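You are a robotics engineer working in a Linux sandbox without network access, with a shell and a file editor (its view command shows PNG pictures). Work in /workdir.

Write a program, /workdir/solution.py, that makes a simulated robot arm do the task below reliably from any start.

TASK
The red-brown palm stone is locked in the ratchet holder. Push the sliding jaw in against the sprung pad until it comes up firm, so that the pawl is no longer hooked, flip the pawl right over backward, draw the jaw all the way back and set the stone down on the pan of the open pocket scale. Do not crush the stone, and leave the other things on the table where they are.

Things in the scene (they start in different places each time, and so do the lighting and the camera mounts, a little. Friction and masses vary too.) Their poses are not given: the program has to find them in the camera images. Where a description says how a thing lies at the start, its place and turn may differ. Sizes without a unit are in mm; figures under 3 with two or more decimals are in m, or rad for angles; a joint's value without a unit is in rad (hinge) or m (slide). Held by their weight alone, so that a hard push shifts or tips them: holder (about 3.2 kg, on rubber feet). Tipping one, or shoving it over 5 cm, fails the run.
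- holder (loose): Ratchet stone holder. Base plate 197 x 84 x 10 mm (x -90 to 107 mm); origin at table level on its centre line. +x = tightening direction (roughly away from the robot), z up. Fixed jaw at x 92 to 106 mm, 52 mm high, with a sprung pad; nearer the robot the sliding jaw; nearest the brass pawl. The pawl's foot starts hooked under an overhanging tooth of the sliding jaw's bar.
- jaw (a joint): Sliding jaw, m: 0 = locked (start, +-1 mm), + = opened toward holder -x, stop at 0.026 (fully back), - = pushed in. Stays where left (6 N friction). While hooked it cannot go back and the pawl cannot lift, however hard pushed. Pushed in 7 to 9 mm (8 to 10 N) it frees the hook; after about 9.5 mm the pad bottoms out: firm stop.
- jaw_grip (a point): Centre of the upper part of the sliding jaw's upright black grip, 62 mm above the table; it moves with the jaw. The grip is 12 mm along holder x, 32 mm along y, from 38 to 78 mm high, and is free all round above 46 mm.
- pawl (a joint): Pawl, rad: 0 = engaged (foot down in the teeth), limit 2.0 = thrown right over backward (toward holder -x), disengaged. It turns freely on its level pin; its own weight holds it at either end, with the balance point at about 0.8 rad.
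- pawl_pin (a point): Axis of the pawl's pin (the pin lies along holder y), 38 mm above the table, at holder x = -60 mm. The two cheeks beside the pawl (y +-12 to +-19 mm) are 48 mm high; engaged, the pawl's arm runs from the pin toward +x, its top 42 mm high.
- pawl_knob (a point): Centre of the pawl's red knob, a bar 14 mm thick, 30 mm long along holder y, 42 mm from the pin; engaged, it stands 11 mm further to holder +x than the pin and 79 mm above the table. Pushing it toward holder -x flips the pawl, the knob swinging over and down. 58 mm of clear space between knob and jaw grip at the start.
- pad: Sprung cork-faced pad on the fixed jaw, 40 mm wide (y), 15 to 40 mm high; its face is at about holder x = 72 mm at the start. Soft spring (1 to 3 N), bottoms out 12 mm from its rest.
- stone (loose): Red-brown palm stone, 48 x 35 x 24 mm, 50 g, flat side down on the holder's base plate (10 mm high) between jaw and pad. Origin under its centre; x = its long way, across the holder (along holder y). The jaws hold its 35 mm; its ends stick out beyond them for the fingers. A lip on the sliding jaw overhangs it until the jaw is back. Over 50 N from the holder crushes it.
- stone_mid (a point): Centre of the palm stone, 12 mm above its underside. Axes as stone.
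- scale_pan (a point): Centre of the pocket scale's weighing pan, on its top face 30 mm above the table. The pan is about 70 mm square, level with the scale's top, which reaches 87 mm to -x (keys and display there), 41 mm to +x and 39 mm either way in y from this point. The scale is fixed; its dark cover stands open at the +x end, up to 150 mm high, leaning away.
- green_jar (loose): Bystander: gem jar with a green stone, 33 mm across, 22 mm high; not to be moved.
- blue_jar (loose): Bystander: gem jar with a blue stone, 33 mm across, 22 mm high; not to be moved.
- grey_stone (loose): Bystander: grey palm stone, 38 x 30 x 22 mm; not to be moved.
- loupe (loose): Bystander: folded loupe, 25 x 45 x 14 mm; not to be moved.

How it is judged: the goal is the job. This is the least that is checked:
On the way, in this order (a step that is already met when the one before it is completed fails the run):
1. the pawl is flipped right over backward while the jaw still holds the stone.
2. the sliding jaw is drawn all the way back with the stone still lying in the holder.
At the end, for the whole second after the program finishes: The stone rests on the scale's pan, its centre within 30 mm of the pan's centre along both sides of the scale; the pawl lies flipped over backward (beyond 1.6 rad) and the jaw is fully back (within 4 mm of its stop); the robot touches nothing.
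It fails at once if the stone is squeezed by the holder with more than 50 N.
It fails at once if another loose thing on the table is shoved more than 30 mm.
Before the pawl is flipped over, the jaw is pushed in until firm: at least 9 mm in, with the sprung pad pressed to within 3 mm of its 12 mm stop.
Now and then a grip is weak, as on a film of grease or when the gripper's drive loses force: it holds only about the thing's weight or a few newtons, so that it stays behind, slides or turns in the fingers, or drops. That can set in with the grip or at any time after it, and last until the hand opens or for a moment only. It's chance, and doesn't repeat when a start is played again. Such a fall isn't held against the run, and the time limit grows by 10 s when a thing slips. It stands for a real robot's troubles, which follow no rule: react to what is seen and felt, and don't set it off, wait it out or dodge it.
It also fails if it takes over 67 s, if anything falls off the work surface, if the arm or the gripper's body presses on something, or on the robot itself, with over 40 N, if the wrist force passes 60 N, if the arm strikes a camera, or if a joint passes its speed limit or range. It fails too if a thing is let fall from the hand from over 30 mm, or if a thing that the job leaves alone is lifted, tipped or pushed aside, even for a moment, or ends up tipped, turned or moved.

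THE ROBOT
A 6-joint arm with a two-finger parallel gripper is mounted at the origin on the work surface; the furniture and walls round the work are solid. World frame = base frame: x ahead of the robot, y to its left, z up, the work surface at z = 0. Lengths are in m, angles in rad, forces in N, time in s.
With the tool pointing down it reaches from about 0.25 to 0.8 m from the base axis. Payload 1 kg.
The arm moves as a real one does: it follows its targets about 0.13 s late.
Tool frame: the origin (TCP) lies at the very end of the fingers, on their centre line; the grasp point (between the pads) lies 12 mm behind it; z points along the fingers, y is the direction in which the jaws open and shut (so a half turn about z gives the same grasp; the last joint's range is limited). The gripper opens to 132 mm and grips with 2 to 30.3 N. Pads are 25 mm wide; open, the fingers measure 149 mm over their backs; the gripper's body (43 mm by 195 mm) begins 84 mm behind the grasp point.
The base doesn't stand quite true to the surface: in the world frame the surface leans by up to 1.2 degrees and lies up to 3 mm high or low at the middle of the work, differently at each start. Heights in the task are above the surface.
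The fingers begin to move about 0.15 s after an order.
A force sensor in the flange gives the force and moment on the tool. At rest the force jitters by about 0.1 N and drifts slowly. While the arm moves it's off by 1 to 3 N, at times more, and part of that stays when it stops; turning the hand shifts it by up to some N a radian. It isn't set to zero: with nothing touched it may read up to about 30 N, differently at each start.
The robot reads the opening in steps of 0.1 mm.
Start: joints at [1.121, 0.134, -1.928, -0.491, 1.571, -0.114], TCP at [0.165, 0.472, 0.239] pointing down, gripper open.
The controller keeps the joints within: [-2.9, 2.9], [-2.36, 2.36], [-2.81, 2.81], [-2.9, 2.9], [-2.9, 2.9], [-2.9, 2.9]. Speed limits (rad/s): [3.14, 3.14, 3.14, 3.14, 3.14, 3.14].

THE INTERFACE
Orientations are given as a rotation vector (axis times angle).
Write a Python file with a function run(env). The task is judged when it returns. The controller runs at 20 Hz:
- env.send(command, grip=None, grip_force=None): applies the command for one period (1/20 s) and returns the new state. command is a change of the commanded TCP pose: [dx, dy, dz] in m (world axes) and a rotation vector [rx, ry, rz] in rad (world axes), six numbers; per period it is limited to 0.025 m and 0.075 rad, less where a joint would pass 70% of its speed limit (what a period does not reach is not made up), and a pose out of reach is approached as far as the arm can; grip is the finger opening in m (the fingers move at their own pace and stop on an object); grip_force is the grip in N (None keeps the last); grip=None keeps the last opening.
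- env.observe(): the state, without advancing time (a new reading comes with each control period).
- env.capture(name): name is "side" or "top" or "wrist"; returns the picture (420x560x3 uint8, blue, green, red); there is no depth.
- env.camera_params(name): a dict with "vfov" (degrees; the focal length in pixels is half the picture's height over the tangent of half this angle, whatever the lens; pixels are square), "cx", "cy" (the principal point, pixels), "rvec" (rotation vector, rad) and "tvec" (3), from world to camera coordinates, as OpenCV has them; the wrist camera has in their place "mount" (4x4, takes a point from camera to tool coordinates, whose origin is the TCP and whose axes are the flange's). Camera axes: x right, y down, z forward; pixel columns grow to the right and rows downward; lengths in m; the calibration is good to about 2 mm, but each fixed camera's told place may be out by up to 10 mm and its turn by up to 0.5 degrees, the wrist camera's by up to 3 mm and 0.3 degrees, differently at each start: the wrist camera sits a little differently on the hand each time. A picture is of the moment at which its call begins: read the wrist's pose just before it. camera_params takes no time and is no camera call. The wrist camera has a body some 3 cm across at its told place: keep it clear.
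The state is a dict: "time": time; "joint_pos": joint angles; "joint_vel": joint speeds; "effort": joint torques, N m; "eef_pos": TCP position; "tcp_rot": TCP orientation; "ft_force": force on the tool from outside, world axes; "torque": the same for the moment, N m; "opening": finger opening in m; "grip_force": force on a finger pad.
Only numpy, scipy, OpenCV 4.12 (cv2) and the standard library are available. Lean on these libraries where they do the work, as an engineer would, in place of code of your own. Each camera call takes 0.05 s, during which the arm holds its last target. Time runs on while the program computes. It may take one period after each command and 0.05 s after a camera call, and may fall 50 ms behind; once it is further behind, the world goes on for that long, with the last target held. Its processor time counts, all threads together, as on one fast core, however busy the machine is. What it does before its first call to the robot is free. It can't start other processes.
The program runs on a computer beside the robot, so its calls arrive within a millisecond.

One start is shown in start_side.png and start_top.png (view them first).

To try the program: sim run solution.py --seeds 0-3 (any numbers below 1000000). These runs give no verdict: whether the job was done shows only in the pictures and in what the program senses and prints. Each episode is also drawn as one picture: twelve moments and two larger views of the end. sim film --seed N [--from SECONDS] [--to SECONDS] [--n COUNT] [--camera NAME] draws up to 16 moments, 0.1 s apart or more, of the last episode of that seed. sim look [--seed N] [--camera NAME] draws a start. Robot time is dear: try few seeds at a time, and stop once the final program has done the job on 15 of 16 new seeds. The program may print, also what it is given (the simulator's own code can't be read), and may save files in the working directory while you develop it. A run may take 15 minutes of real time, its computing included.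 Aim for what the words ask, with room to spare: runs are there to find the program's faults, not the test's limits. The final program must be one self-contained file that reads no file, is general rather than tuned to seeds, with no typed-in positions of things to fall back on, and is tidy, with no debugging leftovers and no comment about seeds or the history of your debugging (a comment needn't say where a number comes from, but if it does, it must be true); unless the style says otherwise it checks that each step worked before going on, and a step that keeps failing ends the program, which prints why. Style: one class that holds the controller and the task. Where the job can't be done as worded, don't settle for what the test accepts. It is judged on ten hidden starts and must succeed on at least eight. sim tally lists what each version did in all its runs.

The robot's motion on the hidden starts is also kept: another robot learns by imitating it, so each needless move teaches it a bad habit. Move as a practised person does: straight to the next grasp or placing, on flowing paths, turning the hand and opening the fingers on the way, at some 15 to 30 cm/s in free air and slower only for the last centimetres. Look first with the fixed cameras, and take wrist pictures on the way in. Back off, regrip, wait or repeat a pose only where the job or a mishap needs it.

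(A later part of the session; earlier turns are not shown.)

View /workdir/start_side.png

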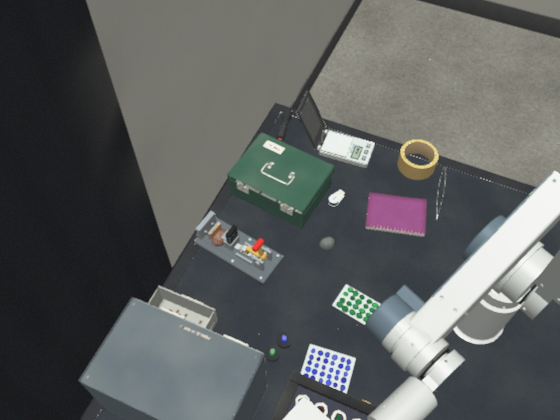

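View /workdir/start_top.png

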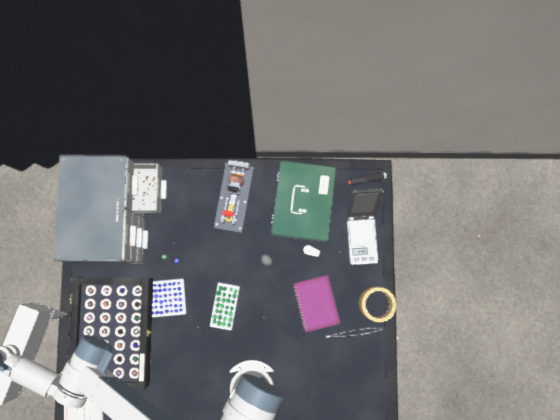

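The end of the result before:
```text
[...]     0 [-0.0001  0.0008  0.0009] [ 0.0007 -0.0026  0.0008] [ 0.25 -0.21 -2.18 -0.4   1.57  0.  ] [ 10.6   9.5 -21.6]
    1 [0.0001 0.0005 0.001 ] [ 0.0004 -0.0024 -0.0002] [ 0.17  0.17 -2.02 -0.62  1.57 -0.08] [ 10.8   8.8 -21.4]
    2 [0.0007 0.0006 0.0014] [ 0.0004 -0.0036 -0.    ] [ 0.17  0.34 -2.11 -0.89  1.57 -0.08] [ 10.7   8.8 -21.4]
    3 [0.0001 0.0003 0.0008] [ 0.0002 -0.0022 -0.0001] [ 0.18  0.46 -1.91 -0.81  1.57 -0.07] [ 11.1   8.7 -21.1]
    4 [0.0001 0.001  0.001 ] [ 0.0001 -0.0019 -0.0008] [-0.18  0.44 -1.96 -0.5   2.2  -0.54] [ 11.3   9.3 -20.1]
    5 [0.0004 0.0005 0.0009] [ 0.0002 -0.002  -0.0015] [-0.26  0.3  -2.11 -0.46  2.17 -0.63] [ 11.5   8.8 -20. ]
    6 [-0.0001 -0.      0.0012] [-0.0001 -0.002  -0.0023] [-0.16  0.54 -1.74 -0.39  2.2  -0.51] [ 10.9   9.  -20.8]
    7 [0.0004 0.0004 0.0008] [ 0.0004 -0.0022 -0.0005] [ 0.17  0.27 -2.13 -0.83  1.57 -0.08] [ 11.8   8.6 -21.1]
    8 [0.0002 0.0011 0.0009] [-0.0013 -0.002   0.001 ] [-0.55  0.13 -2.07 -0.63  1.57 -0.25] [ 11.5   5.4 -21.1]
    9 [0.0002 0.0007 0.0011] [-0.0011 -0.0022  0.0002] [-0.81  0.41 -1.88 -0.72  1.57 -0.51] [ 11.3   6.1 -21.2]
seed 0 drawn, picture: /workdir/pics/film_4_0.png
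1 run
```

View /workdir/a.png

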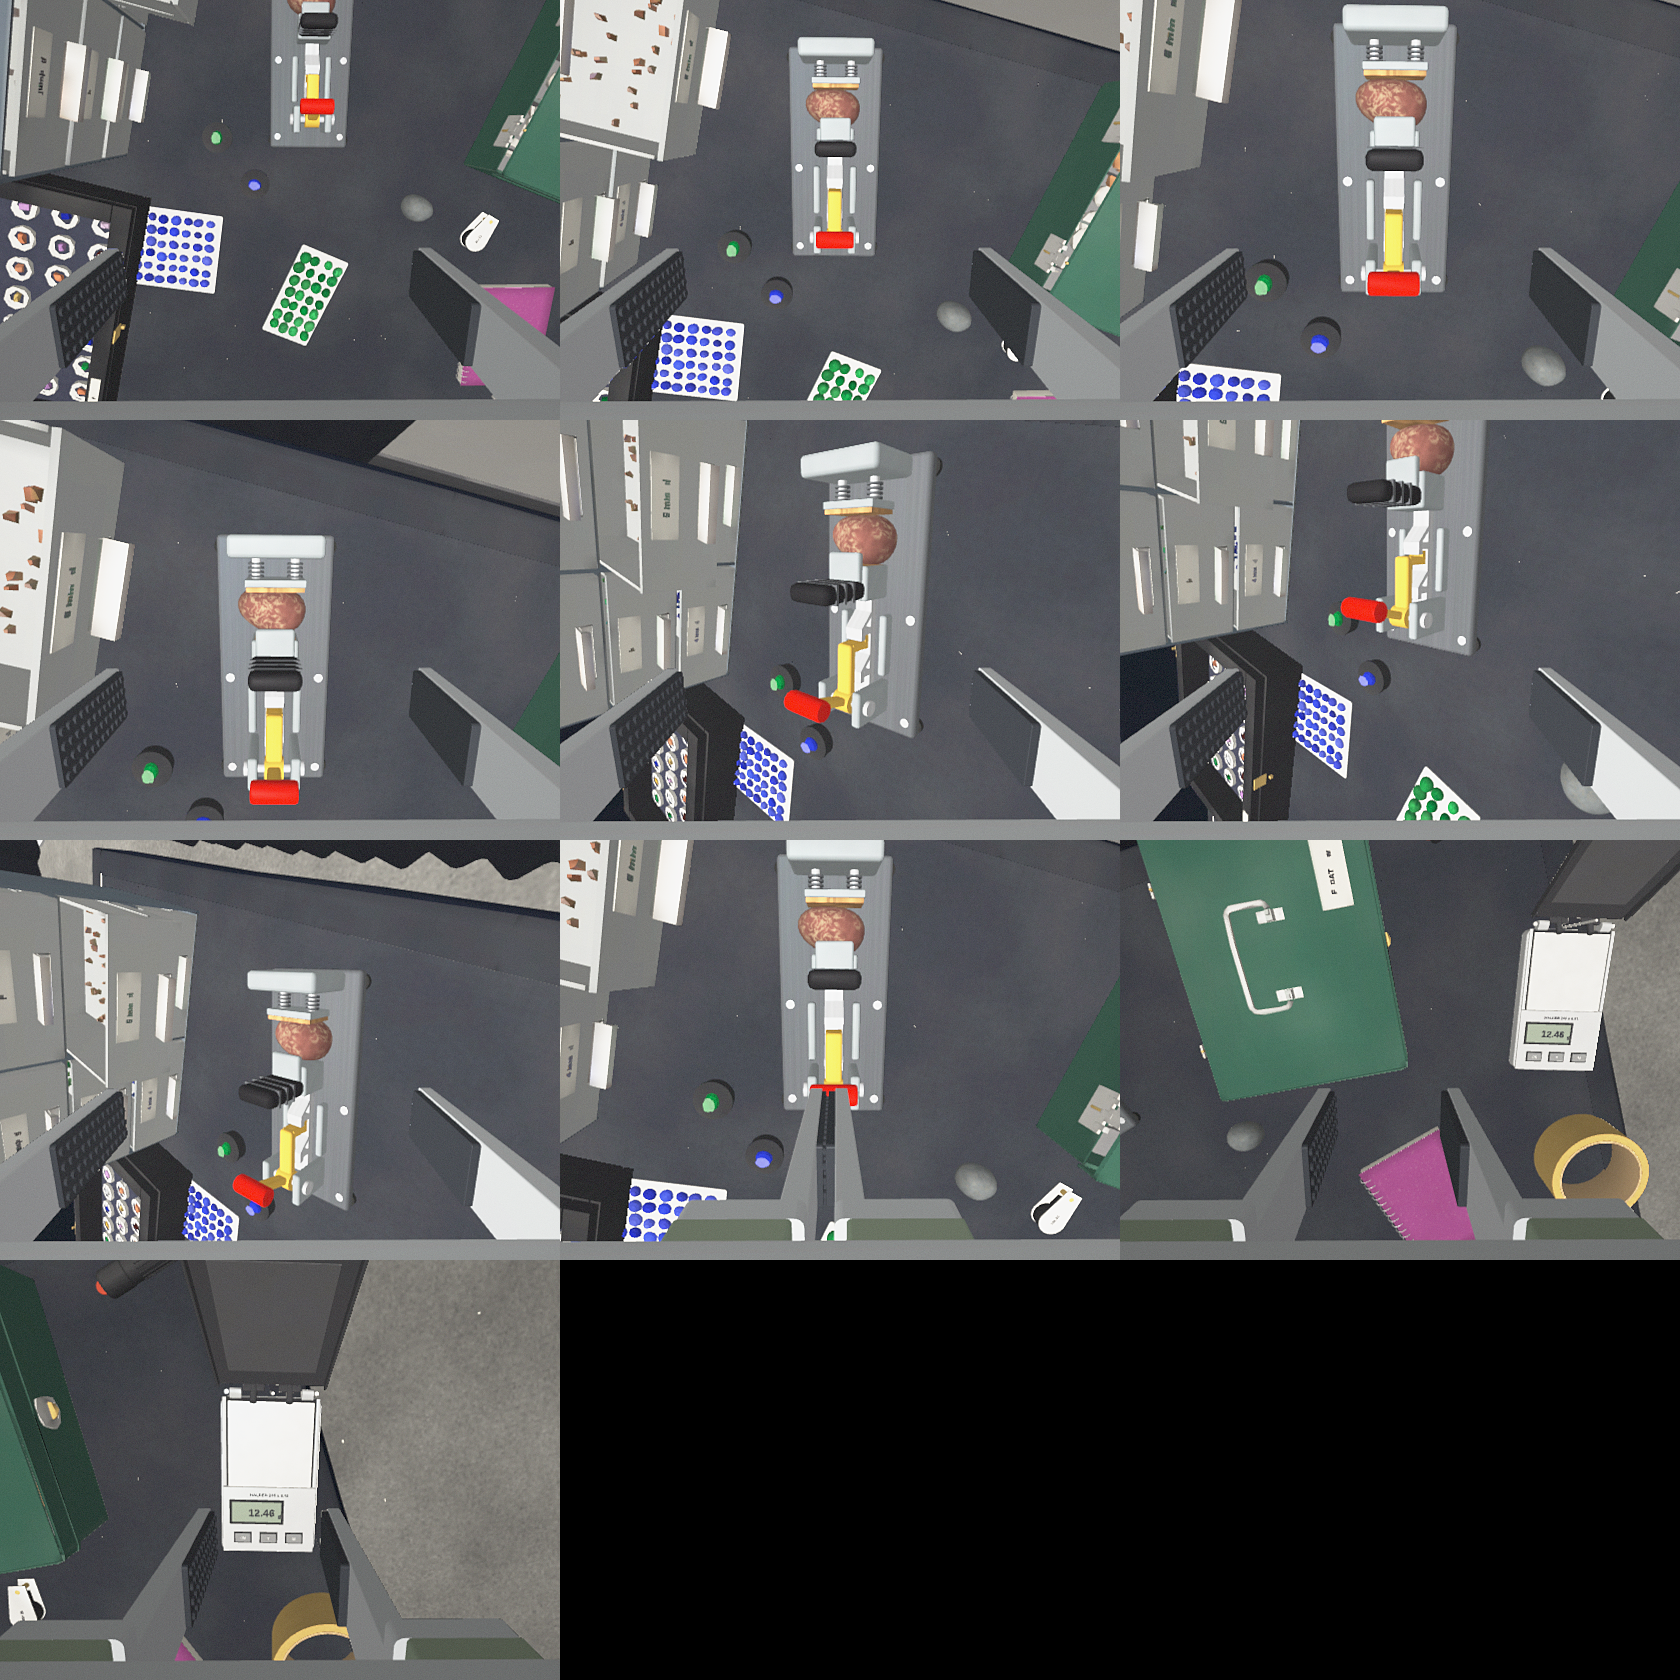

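```bash
cd /workdir; python3 -c "
import pickle,cv2,numpy as np
s,l=pickle.load(open('d/survey.pkl','rb'))
def z(i,x0,y0,w,h,k=4): return cv2.resize(s[i][1][y0:y0+h,x0:x0+w],None,fx=k,fy=k,interpolation=cv2.INTER_CUBIC)
cv2.imwrite('a.png',np.hstack([z(2,200,0,150,330),z(3,200,80,150,330),z(4,215,10,180,330)]))
cv2.imwrite('b.png',np.hstack([z(5,195,0,180,300),z(6,220,100,160,300),z(9,200,60,140,300)]))
"
```

View /workdir/a.png

View /workdir/b.png

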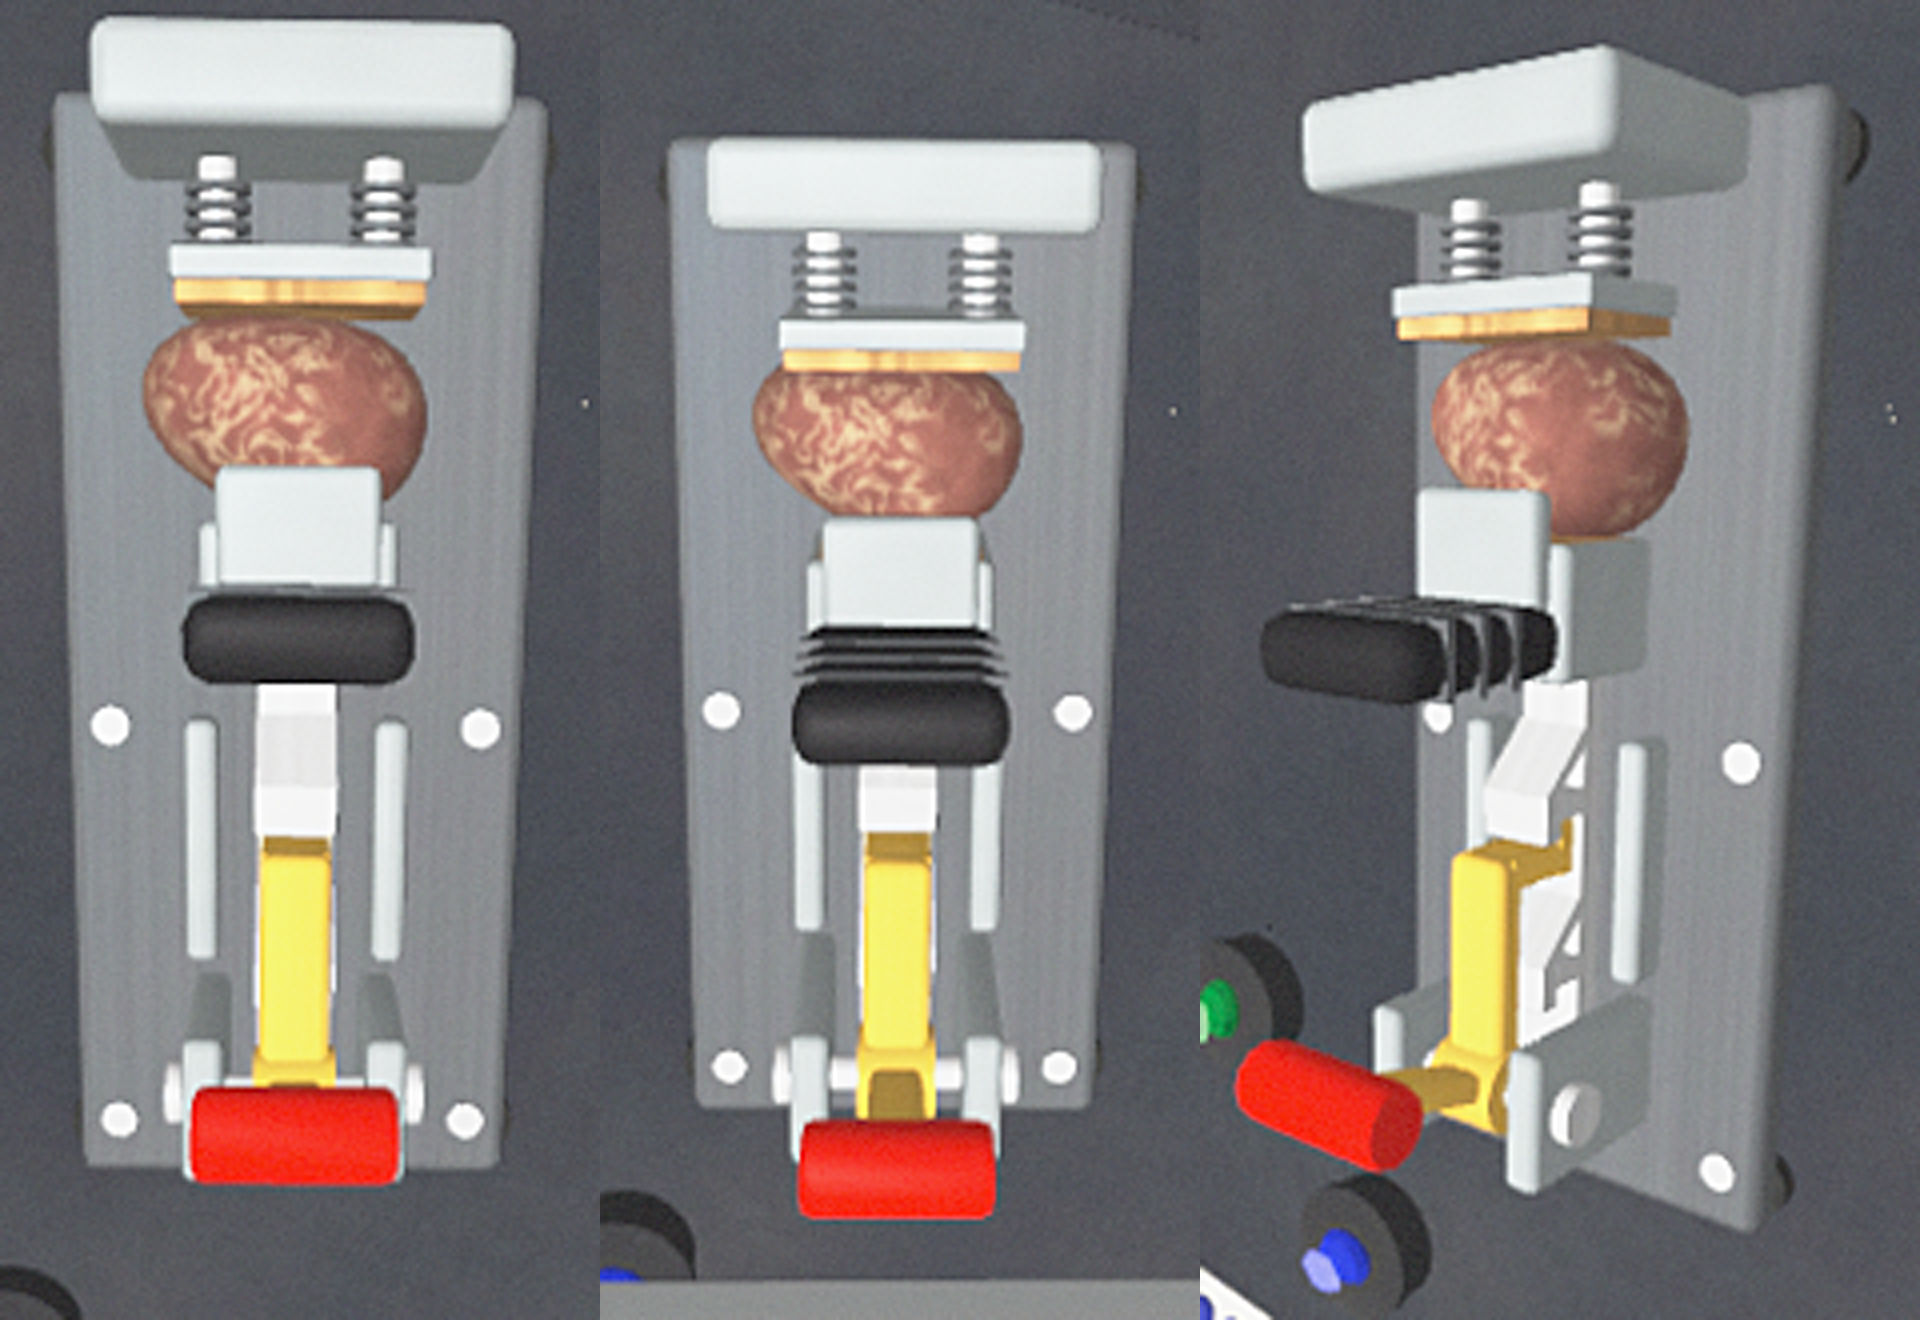

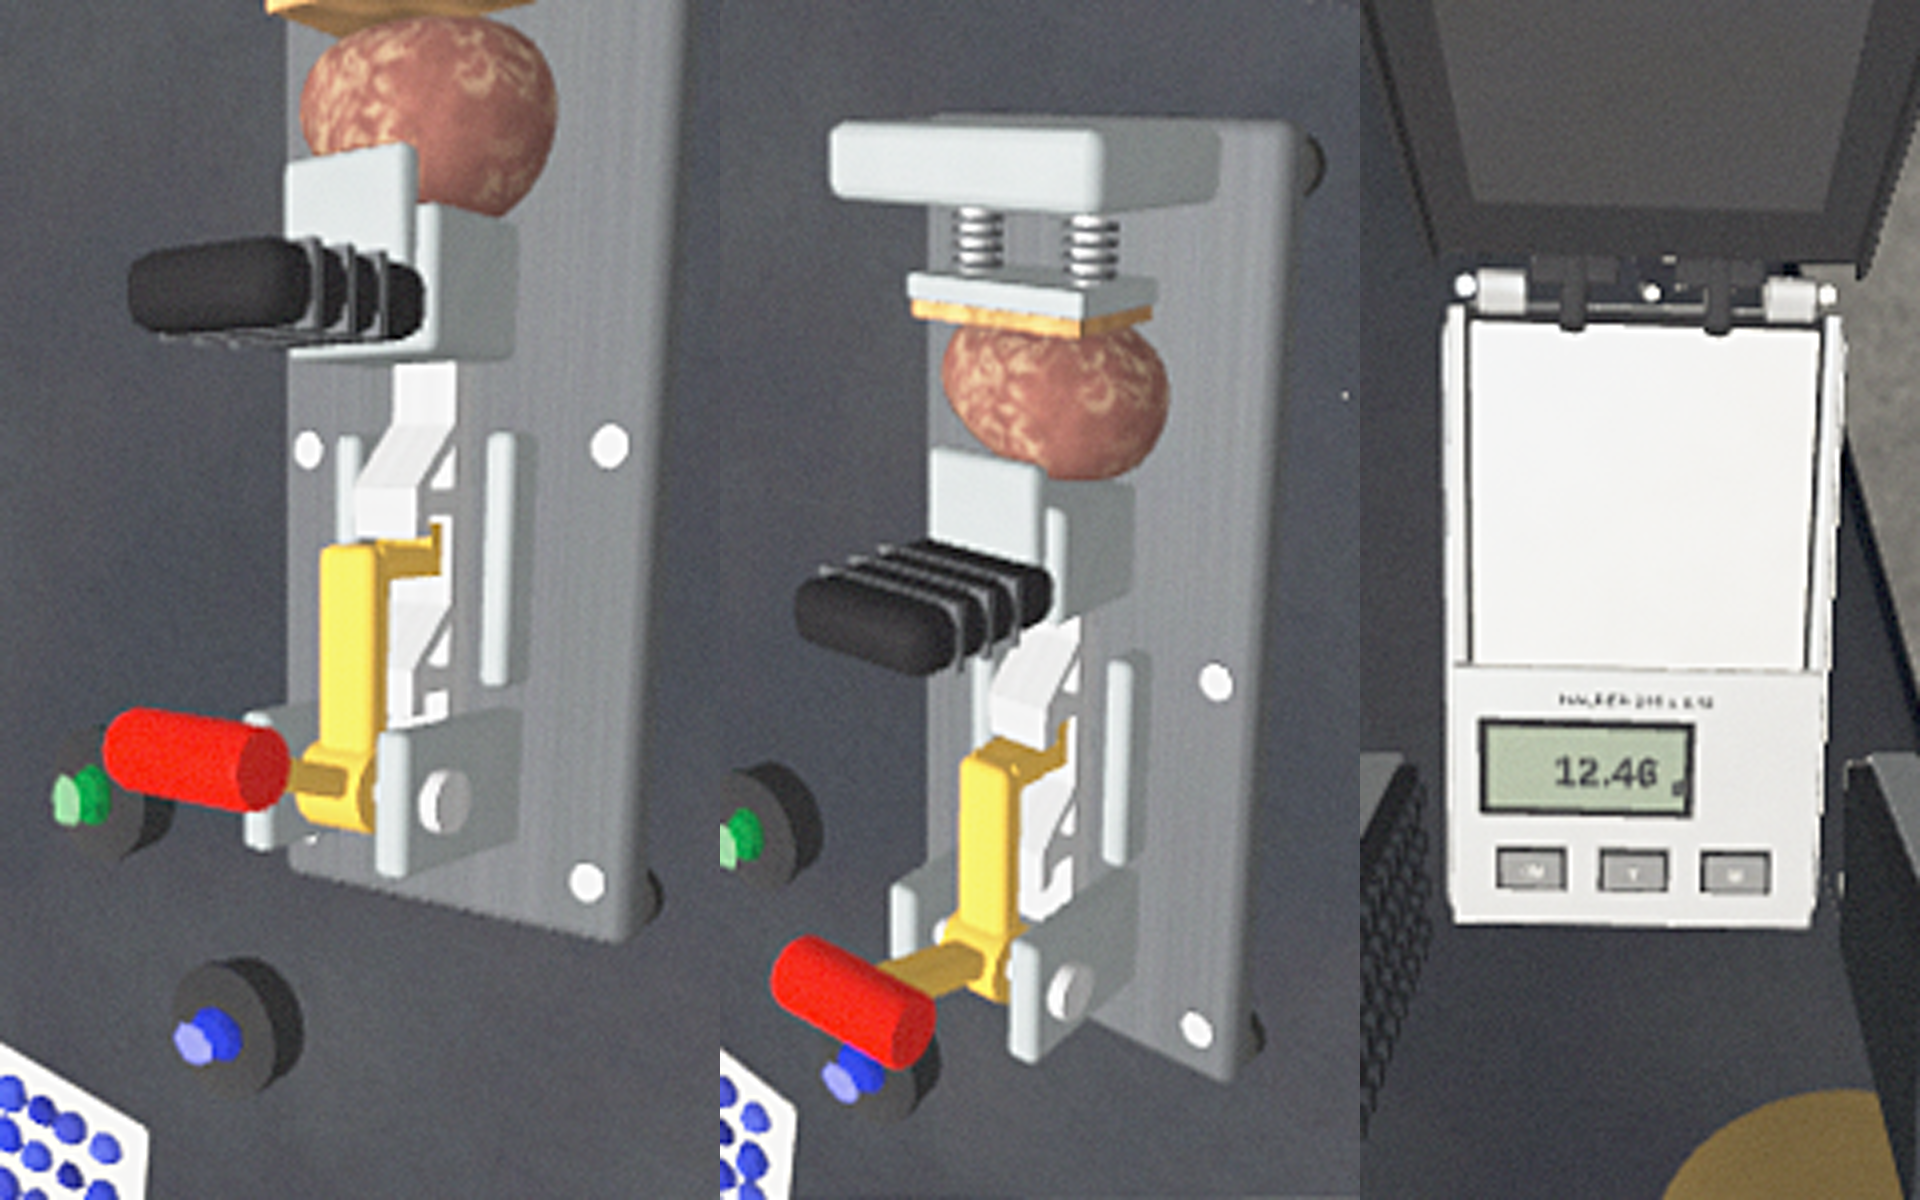

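```bash
cd /workdir; cat > meas.py <<'E'
import pickle,cv2,numpy as np
from scipy.spatial.transform import Rotation as Rot
from scipy.optimize import least_squares
np.set_printoptions(suppress=True,precision=1,linewidth=150)
S,L=pickle.load(open('d/survey.pkl','rb'))
p=S[0][2]; f=210/np.tan(np.radians(p['vfov']/2)); c=np.array([p['cx'],p['cy']])
def TT(i,e=np.zeros(6)):
    s=S[i][0]; T=np.eye(4); T[:3,:3]=Rot.from_rotvec(s['tcp_rot']).as_matrix(); T[:3,3]=s['eef_pos']
    D=np.eye(4); D[:3,:3]=Rot.from_rotvec(e[3:]).as_matrix(); D[:3,3]=e[:3]
    return T@S[i][2]['mount']@D
def proj(i,X,e=np.zeros(6)):
    T=TT(i,e); x=(X-T[:3,3])@T[:3,:3]; return f*x[:2]/x[2]+c
off={2:(200,0,0),3:(200,80,600),4:(215,10,1200),5:(195,0,0),6:(220,100,720)}
def z(i,u,v): o=off[i]; return (i,np.array([(u-o[2])/4+o[0]-.375,v/4+o[1]-.375]))
def blob(i,uv):
    g=S[i][1].min(2).astype(float); u,v=np.round(uv).astype(int); w=g[v-7:v+8,u-7:u+8]; m=np.clip((w-160)/60,0,1); Y,X=np.mgrid[-7:8,-7:8]; m*=X*X+Y*Y<42
    return (i,np.array([u+(m*X).sum()/m.sum(),v+(m*Y).sum()/m.sum()]))
F={'s_fl':[z(2,110,725),z(3,721,710),z(5,308,450),(0,np.array([278,60])),(1,np.array([241,168])),(7,np.array([230,165]))],
's_fr':[z(2,481,728),z(3,1073,712),z(4,1741,763),z(5,609,445),z(6,1216,682),(0,np.array([342,61])),(1,np.array([310,169])),(7,np.array([317,165]))],
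's_nl':[z(2,119,1119),z(3,730,1067),(0,np.array([280,135])),(1,np.array([240,244])),(7,np.array([232,259]))],
's_nr':[z(2,465,1121),z(3,1058,1068),z(4,1717,1172),z(5,587,883),z(6,1196,1029),(0,np.array([340,136])),(1,np.array([307,245])),(7,np.array([315,260]))]}
F={k:[blob(*o) for o in v] for k,v in F.items()}
def red(i):
    im=S[i][1].astype(int); m=(im[...,2]-np.maximum(im[...,0],im[...,1])>100).astype(np.uint8); n,l,st,ce=cv2.connectedComponentsWithStats(m); k=1+st[1:,4].argmax(); return (i,ce[k])
F['knob']=[red(i) for i in range(7)]
def res(x):
    e=x[:6]; r=[e[:3]/0.002*.3,e[3:]/0.004*.3]
    for k,v in enumerate(F.values()):
        r+=[proj(i,x[6+3*k:9+3*k],e)-uv for i,uv in v]
    return np.concatenate(r)
o=least_squares(res,np.r_[np.zeros(6),np.tile([.5,.15,0],5)]); e=o.x[:6]
print(e*1000,np.abs(o.fun).max(),o.fun.std()); P=o.x[6:].reshape(-1,3); print(P*1000)
ex=(P[0]+P[1]-P[2]-P[3]); ex/=np.linalg.norm(ex); ey=P[0]+P[2]-P[1]-P[3]; ey-=ex*(ey@ex); ey/=np.linalg.norm(ey); R=np.c_[ex,ey,np.cross(ex,ey)]
print(R*1000)
O=P[4]-R@[-.049,0,.079]; O+=ey*((P[:4].mean(0)-O)@ey); print('O',O*1000)
for k,X in zip(F,P): print(k,(X-O)@R*1000)
def tri(n,obs):
    o=least_squares(lambda X:np.concatenate([proj(i,X,e)-uv for i,uv in obs]),[.5,.15,0]); print(n,'W',o.x*1000,'H',(o.x-O)@R*1000,np.abs(o.fun).max().round(1))
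A=lambda i,u,v:(i,np.array([u%560,v%420],float))
tri('arm tip R',[z(2,329,853),z(3,928,860),z(4,1508,857),z(5,374,547),z(6,1008,765)])
tri('lip R',[z(2,379,467),z(3,977,520),z(4,1542,491),z(5,410,145),z(6,1040,465)])
tri('lip L',[z(2,218,467),z(3,825,520),z(4,1418,490),z(5,287,166),z(6,932,449)])
tri('cork R',[z(2,425,305),z(3,1020,371),z(4,1590,333),z(6,1081,335)])
tri('cork L',[z(2,175,304),z(3,784,370),z(4,1399,339),z(6,912,317)])
tri('tooth R',[z(2,334,836),z(3,935,831),z(4,1547,843),z(5,416,539),z(6,1047,746)])
tri('grip top',[z(2,298,640),z(3,901,725),z(4,1340,655),z(5,210,285),z(6,865,628)])
tri('fixed top',[z(2,303,70),z(3,905,185),z(4,1460,118),z(6,965,165)])
tri('foot',[z(4,1571,820),z(5,438,524),z(6,1066,724)])
tri('plate nR',[z(2,497,1165),z(3,1089,1107),z(4,1745,1230),z(5,618,940),z(6,1227,1080)])
tri('stone',[z(2,285,415),z(4,1560,440),z(5,428,115),z(6,1056,397)])
tri('drawer near',[A(1,657,158),A(4,641,588),A(5,1198,501),A(6,107,1086),A(7,598,990)])
if __name__=='__main__':
    Z=lambda i,x0,y0,w,h,k=4:cv2.resize(S[i][1][y0:y0+h,x0:x0+w],None,fx=k,fy=k,interpolation=cv2.INTER_CUBIC)
    cv2.imwrite('a.png',np.hstack([Z(1,0,0,200,300,3),Z(4,0,0,200,300,3),Z(6,0,0,200,300,3)]))
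E
python3 meas.py
```

View /workdir/a.png

```text
[-0.3 -0.  -0.  -1.3  0.2  5.5] 0.5294624909607109 0.15316942807954864
[[488.8 177.6  15.6]
 [504.7 111.4  15.2]
 [413.1 159.4  15.8]
 [428.9  93.2  15.1]
 [448.9 132.1  83.1]]
[[ 972.4 -233.2    2.7]
 [ 233.2  972.4   -7.8]
 [  -0.9    8.2 1000. ]]
O [496.2 144.5   4.1]
s_fl [ 0.5 34.  11.3]
s_fr [  0.5 -34.   11.4]
s_nl [-77.4  34.   11.4]
s_nr [-77.4 -34.   11.3]
knob [-49.   -0.3  79. ]
arm tip R W [481.9 135.   43.8] H [-16.1  -5.5  39.8] 1.2
lip R W [544.  142.6  45.4] H [ 46.  -12.6  41.5] 1.4
lip L W [537.9 166.8  46.5] H [45.7 12.4 42.3] 1.0
cork R W [569.2 141.7  43.4] H [ 70.3 -19.3  39.6] 1.3
cork L W [560.2 178.8  44.5] H [70.2 18.8 40.3] 0.5
tooth R W [483.  134.   33.7] H [-15.4  -6.9  29.6] 0.7
grip top W [518.4 148.8  78.7] H [22.5 -0.3 74.6] 0.8
fixed top W [593.8 166.9  52.8] H [100.1  -0.6  48.8] 1.0
foot W [484.7 135.8  25.1] H [-13.2  -5.6  21. ] 0.6
plate nR W [421.   84.5  14.4] H [-87.2 -40.7  10.5] 0.7
stone W [549.1 158.3  22.3] H [54.7  1.3 18.2] 1.7
drawer near W [490.  253.3 131.1] H [ 19.2 108.3 126.1] 4.1
```

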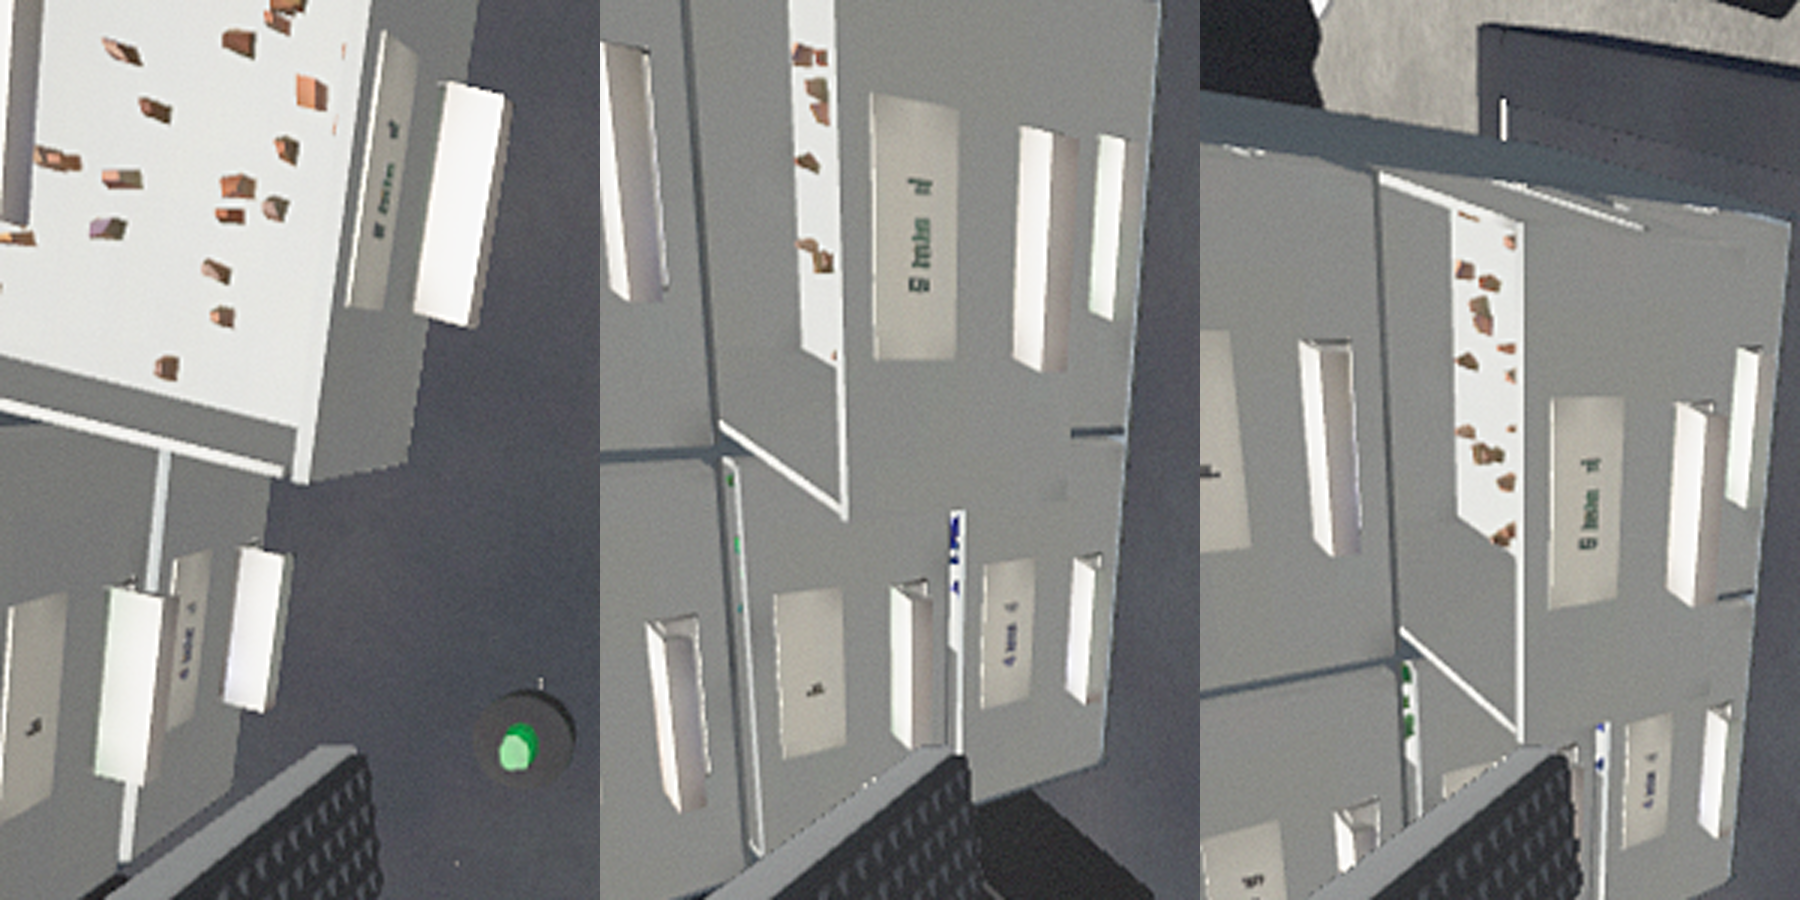

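```bash
cd /workdir; mkdir -p looks; time (for s in $(seq 0 59); do f=$(sim look --seed $s --camera top | sed 's/picture: //'); mv $f looks/top_$s.png; done)
cat > dist.py <<'E'
import cv2,numpy as np,pickle,glob
from scipy.spatial.transform import Rotation as Rot
d=pickle.load(open(sorted(glob.glob('d/start_*'))[0],'rb'))
ref=d['top']; sift=cv2.SIFT_create(); m=np.zeros((420,560),np.uint8); m[150:340,60:410]=255
k0,d0=sift.detectAndCompute(cv2.resize(ref,None,fx=2,fy=2),cv2.resize(m,None,fx=2,fy=2))
W=[]
for s in range(60):
    im=cv2.imread(f'looks/top_{s}.png'); k,dd=sift.detectAndCompute(cv2.resize(im,None,fx=2,fy=2),None)
    M=[a for a,b in cv2.BFMatcher().knnMatch(dd,d0,k=2) if a.distance<.75*b.distance]
    H,inl=cv2.findHomography(np.float32([k[a.queryIdx].pt for a in M])/2,np.float32([k0[a.trainIdx].pt for a in M])/2,cv2.RANSAC,1.0)
    W.append(cv2.warpPerspective(im,H,(560,420))); np.save(f'looks/H_{s}.npy',H)
np.save('looks/W.npy',np.array(W))
cv2.imwrite('a.png',np.vstack([np.hstack([w[145:275,130:430] for w in W[i:i+6]]) for i in range(0,60,6)]))
E
python3 dist.py
```

View /workdir/a.png

```text

real	5m16.318s
user	0m3.200s
sys	0m1.134s
```

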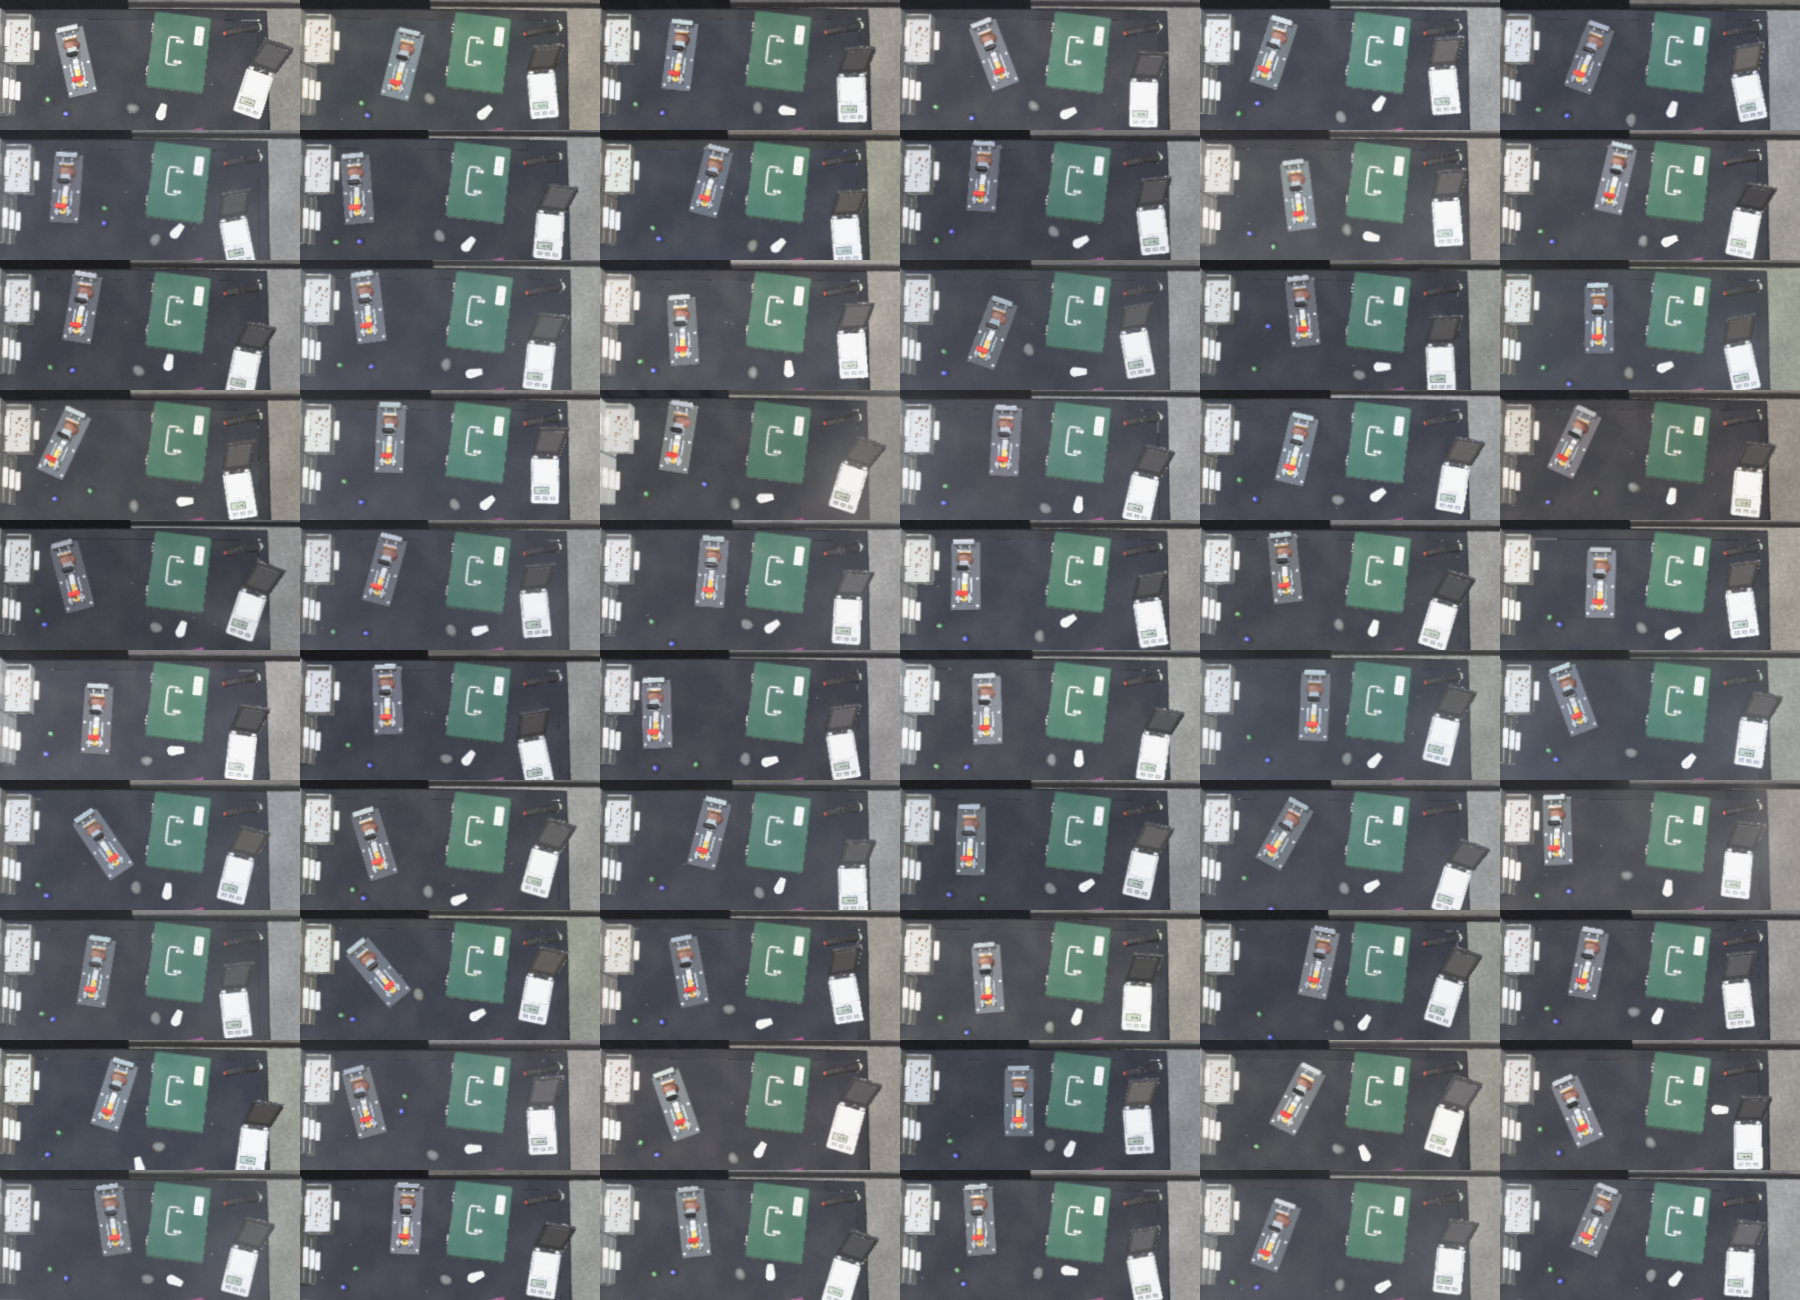

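```bash
cd /workdir; for s in 32 41 7 18; do f=$(sim look --seed $s --camera side | sed 's/picture: //'); mv $f looks/side_$s.png; done
python3 -c "
import cv2,numpy as np
W=np.load('looks/W.npy')
Z=lambda a:cv2.resize(a,None,fx=3,fy=3,interpolation=cv2.INTER_CUBIC)
cv2.imwrite('a.png',np.vstack([np.hstack([Z(W[s][140:280,100:250]) for s in (32,41,7,18)]),np.hstack([Z(cv2.imread(f'looks/side_{s}.png')[230:380,120:270]) for s in (32,41,7,18)])]))
"
cat > dist2.py <<'E'
import cv2,numpy as np,pickle,glob
from scipy.spatial.transform import Rotation as Rot
d=pickle.load(open(sorted(glob.glob('d/start_*'))[0],'rb')); p=d['top_p']
f=210/np.tan(np.radians(p['vfov']/2)); R=Rot.from_rotvec(p['rvec']).as_matrix(); C=-R.T@p['tvec']
def bp(uv,z): r=R.T@np.r_[(uv[0]-p['cx'])/f,(uv[1]-p['cy'])/f,1]; return C+r*(z-C[2])/r[2]
W=np.load('looks/W.npy'); out=[]
for s,w in enumerate(W):
    h=cv2.cvtColor(w,cv2.COLOR_BGR2HSV); a=w.astype(int); roi=np.zeros((420,560),bool); roi[150:255,170:275]=1
    red=roi&(a[...,2]-np.maximum(a[...,0],a[...,1])>90)&(a[...,1]<100); k=bp(np.argwhere(red).mean(0)[::-1],.079)
    st=(roi&((h[...,0]<12)|(h[...,0]>172))&(h[...,1]>50)&(h[...,1]<150)&(h[...,2]>90)).astype(np.uint8); n,l,S,c=cv2.connectedComponentsWithStats(cv2.morphologyEx(st,cv2.MORPH_OPEN,np.ones((3,3)))); q=bp(c[1+S[1:,4].argmax()],.025)
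    out.append((s,q[0],q[1]-.005,np.degrees(np.arctan2(*(q-k)[1::-1])),np.linalg.norm((q-k)[:2])))
for o in sorted(out,key=lambda o:-o[2]): print('%d x %.3f y %.3f yaw %.0f d %.3f'%o)
E
python3 dist2.py
```

View /workdir/a.png

```text
7 x 0.568 y 0.203 yaw 5 d 0.109
32 x 0.556 y 0.202 yaw 4 d 0.108
41 x 0.593 y 0.196 yaw 2 d 0.109
49 x 0.560 y 0.187 yaw 13 d 0.107
27 x 0.580 y 0.174 yaw -0 d 0.109
13 x 0.601 y 0.173 yaw 7 d 0.111
24 x 0.575 y 0.167 yaw 14 d 0.109
35 x 0.595 y 0.167 yaw 21 d 0.110
43 x 0.550 y 0.167 yaw 40 d 0.110
6 x 0.572 y 0.167 yaw -5 d 0.109
37 x 0.554 y 0.163 yaw 18 d 0.113
50 x 0.551 y 0.161 yaw 20 d 0.110
53 x 0.530 y 0.159 yaw 23 d 0.106
39 x 0.565 y 0.158 yaw -0 d 0.108
0 x 0.562 y 0.157 yaw 14 d 0.109
18 x 0.581 y 0.157 yaw -27 d 0.106
4 x 0.584 y 0.133 yaw -19 d 0.108
57 x 0.594 y 0.133 yaw 3 d 0.107
23 x 0.584 y 0.129 yaw -25 d 0.106
2 x 0.579 y 0.127 yaw -6 d 0.109
14 x 0.535 y 0.125 yaw 3 d 0.106
20 x 0.600 y 0.124 yaw -13 d 0.107
58 x 0.546 y 0.124 yaw -23 d 0.108
9 x 0.606 y 0.121 yaw -3 d 0.108
28 x 0.599 y 0.120 yaw 4 d 0.107
44 x 0.561 y 0.117 yaw 11 d 0.108
12 x 0.600 y 0.114 yaw -12 d 0.107
45 x 0.541 y 0.113 yaw 5 d 0.108
31 x 0.595 y 0.113 yaw 4 d 0.108
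33 x 0.568 y 0.112 yaw -0 d 0.109
3 x 0.580 y 0.109 yaw 21 d 0.109
25 x 0.594 y 0.103 yaw -16 d 0.111
19 x 0.600 y 0.101 yaw -3 d 0.108
56 x 0.587 y 0.097 yaw 5 d 0.108
47 x 0.582 y 0.096 yaw -12 d 0.107
40 x 0.578 y 0.095 yaw -28 d 0.108
36 x 0.548 y 0.095 yaw 36 d 0.110
5 x 0.570 y 0.086 yaw -24 d 0.108
10 x 0.550 y 0.082 yaw 5 d 0.107
30 x 0.540 y 0.081 yaw -3 d 0.108
42 x 0.562 y 0.079 yaw -9 d 0.113
17 x 0.569 y 0.077 yaw -0 d 0.109
15 x 0.524 y 0.075 yaw -23 d 0.108
22 x 0.568 y 0.075 yaw -10 d 0.109
16 x 0.590 y 0.069 yaw 4 d 0.108
29 x 0.557 y 0.067 yaw -4 d 0.108
59 x 0.590 y 0.063 yaw -23 d 0.108
52 x 0.564 y 0.061 yaw -26 d 0.106
21 x 0.592 y 0.058 yaw -3 d 0.111
1 x 0.550 y 0.054 yaw -15 d 0.108
55 x 0.598 y 0.052 yaw -3 d 0.109
54 x 0.594 y 0.045 yaw 8 d 0.111
26 x 0.588 y 0.035 yaw -4 d 0.106
34 x 0.578 y 0.033 yaw -1 d 0.113
38 x 0.582 y 0.031 yaw -17 d 0.107
8 x 0.589 y 0.031 yaw -12 d 0.107
11 x 0.598 y 0.021 yaw -12 d 0.108
48 x 0.580 y 0.020 yaw -17 d 0.110
51 x 0.562 y 0.017 yaw 0 d 0.106
46 x 0.583 y 0.006 yaw -14 d 0.105
```

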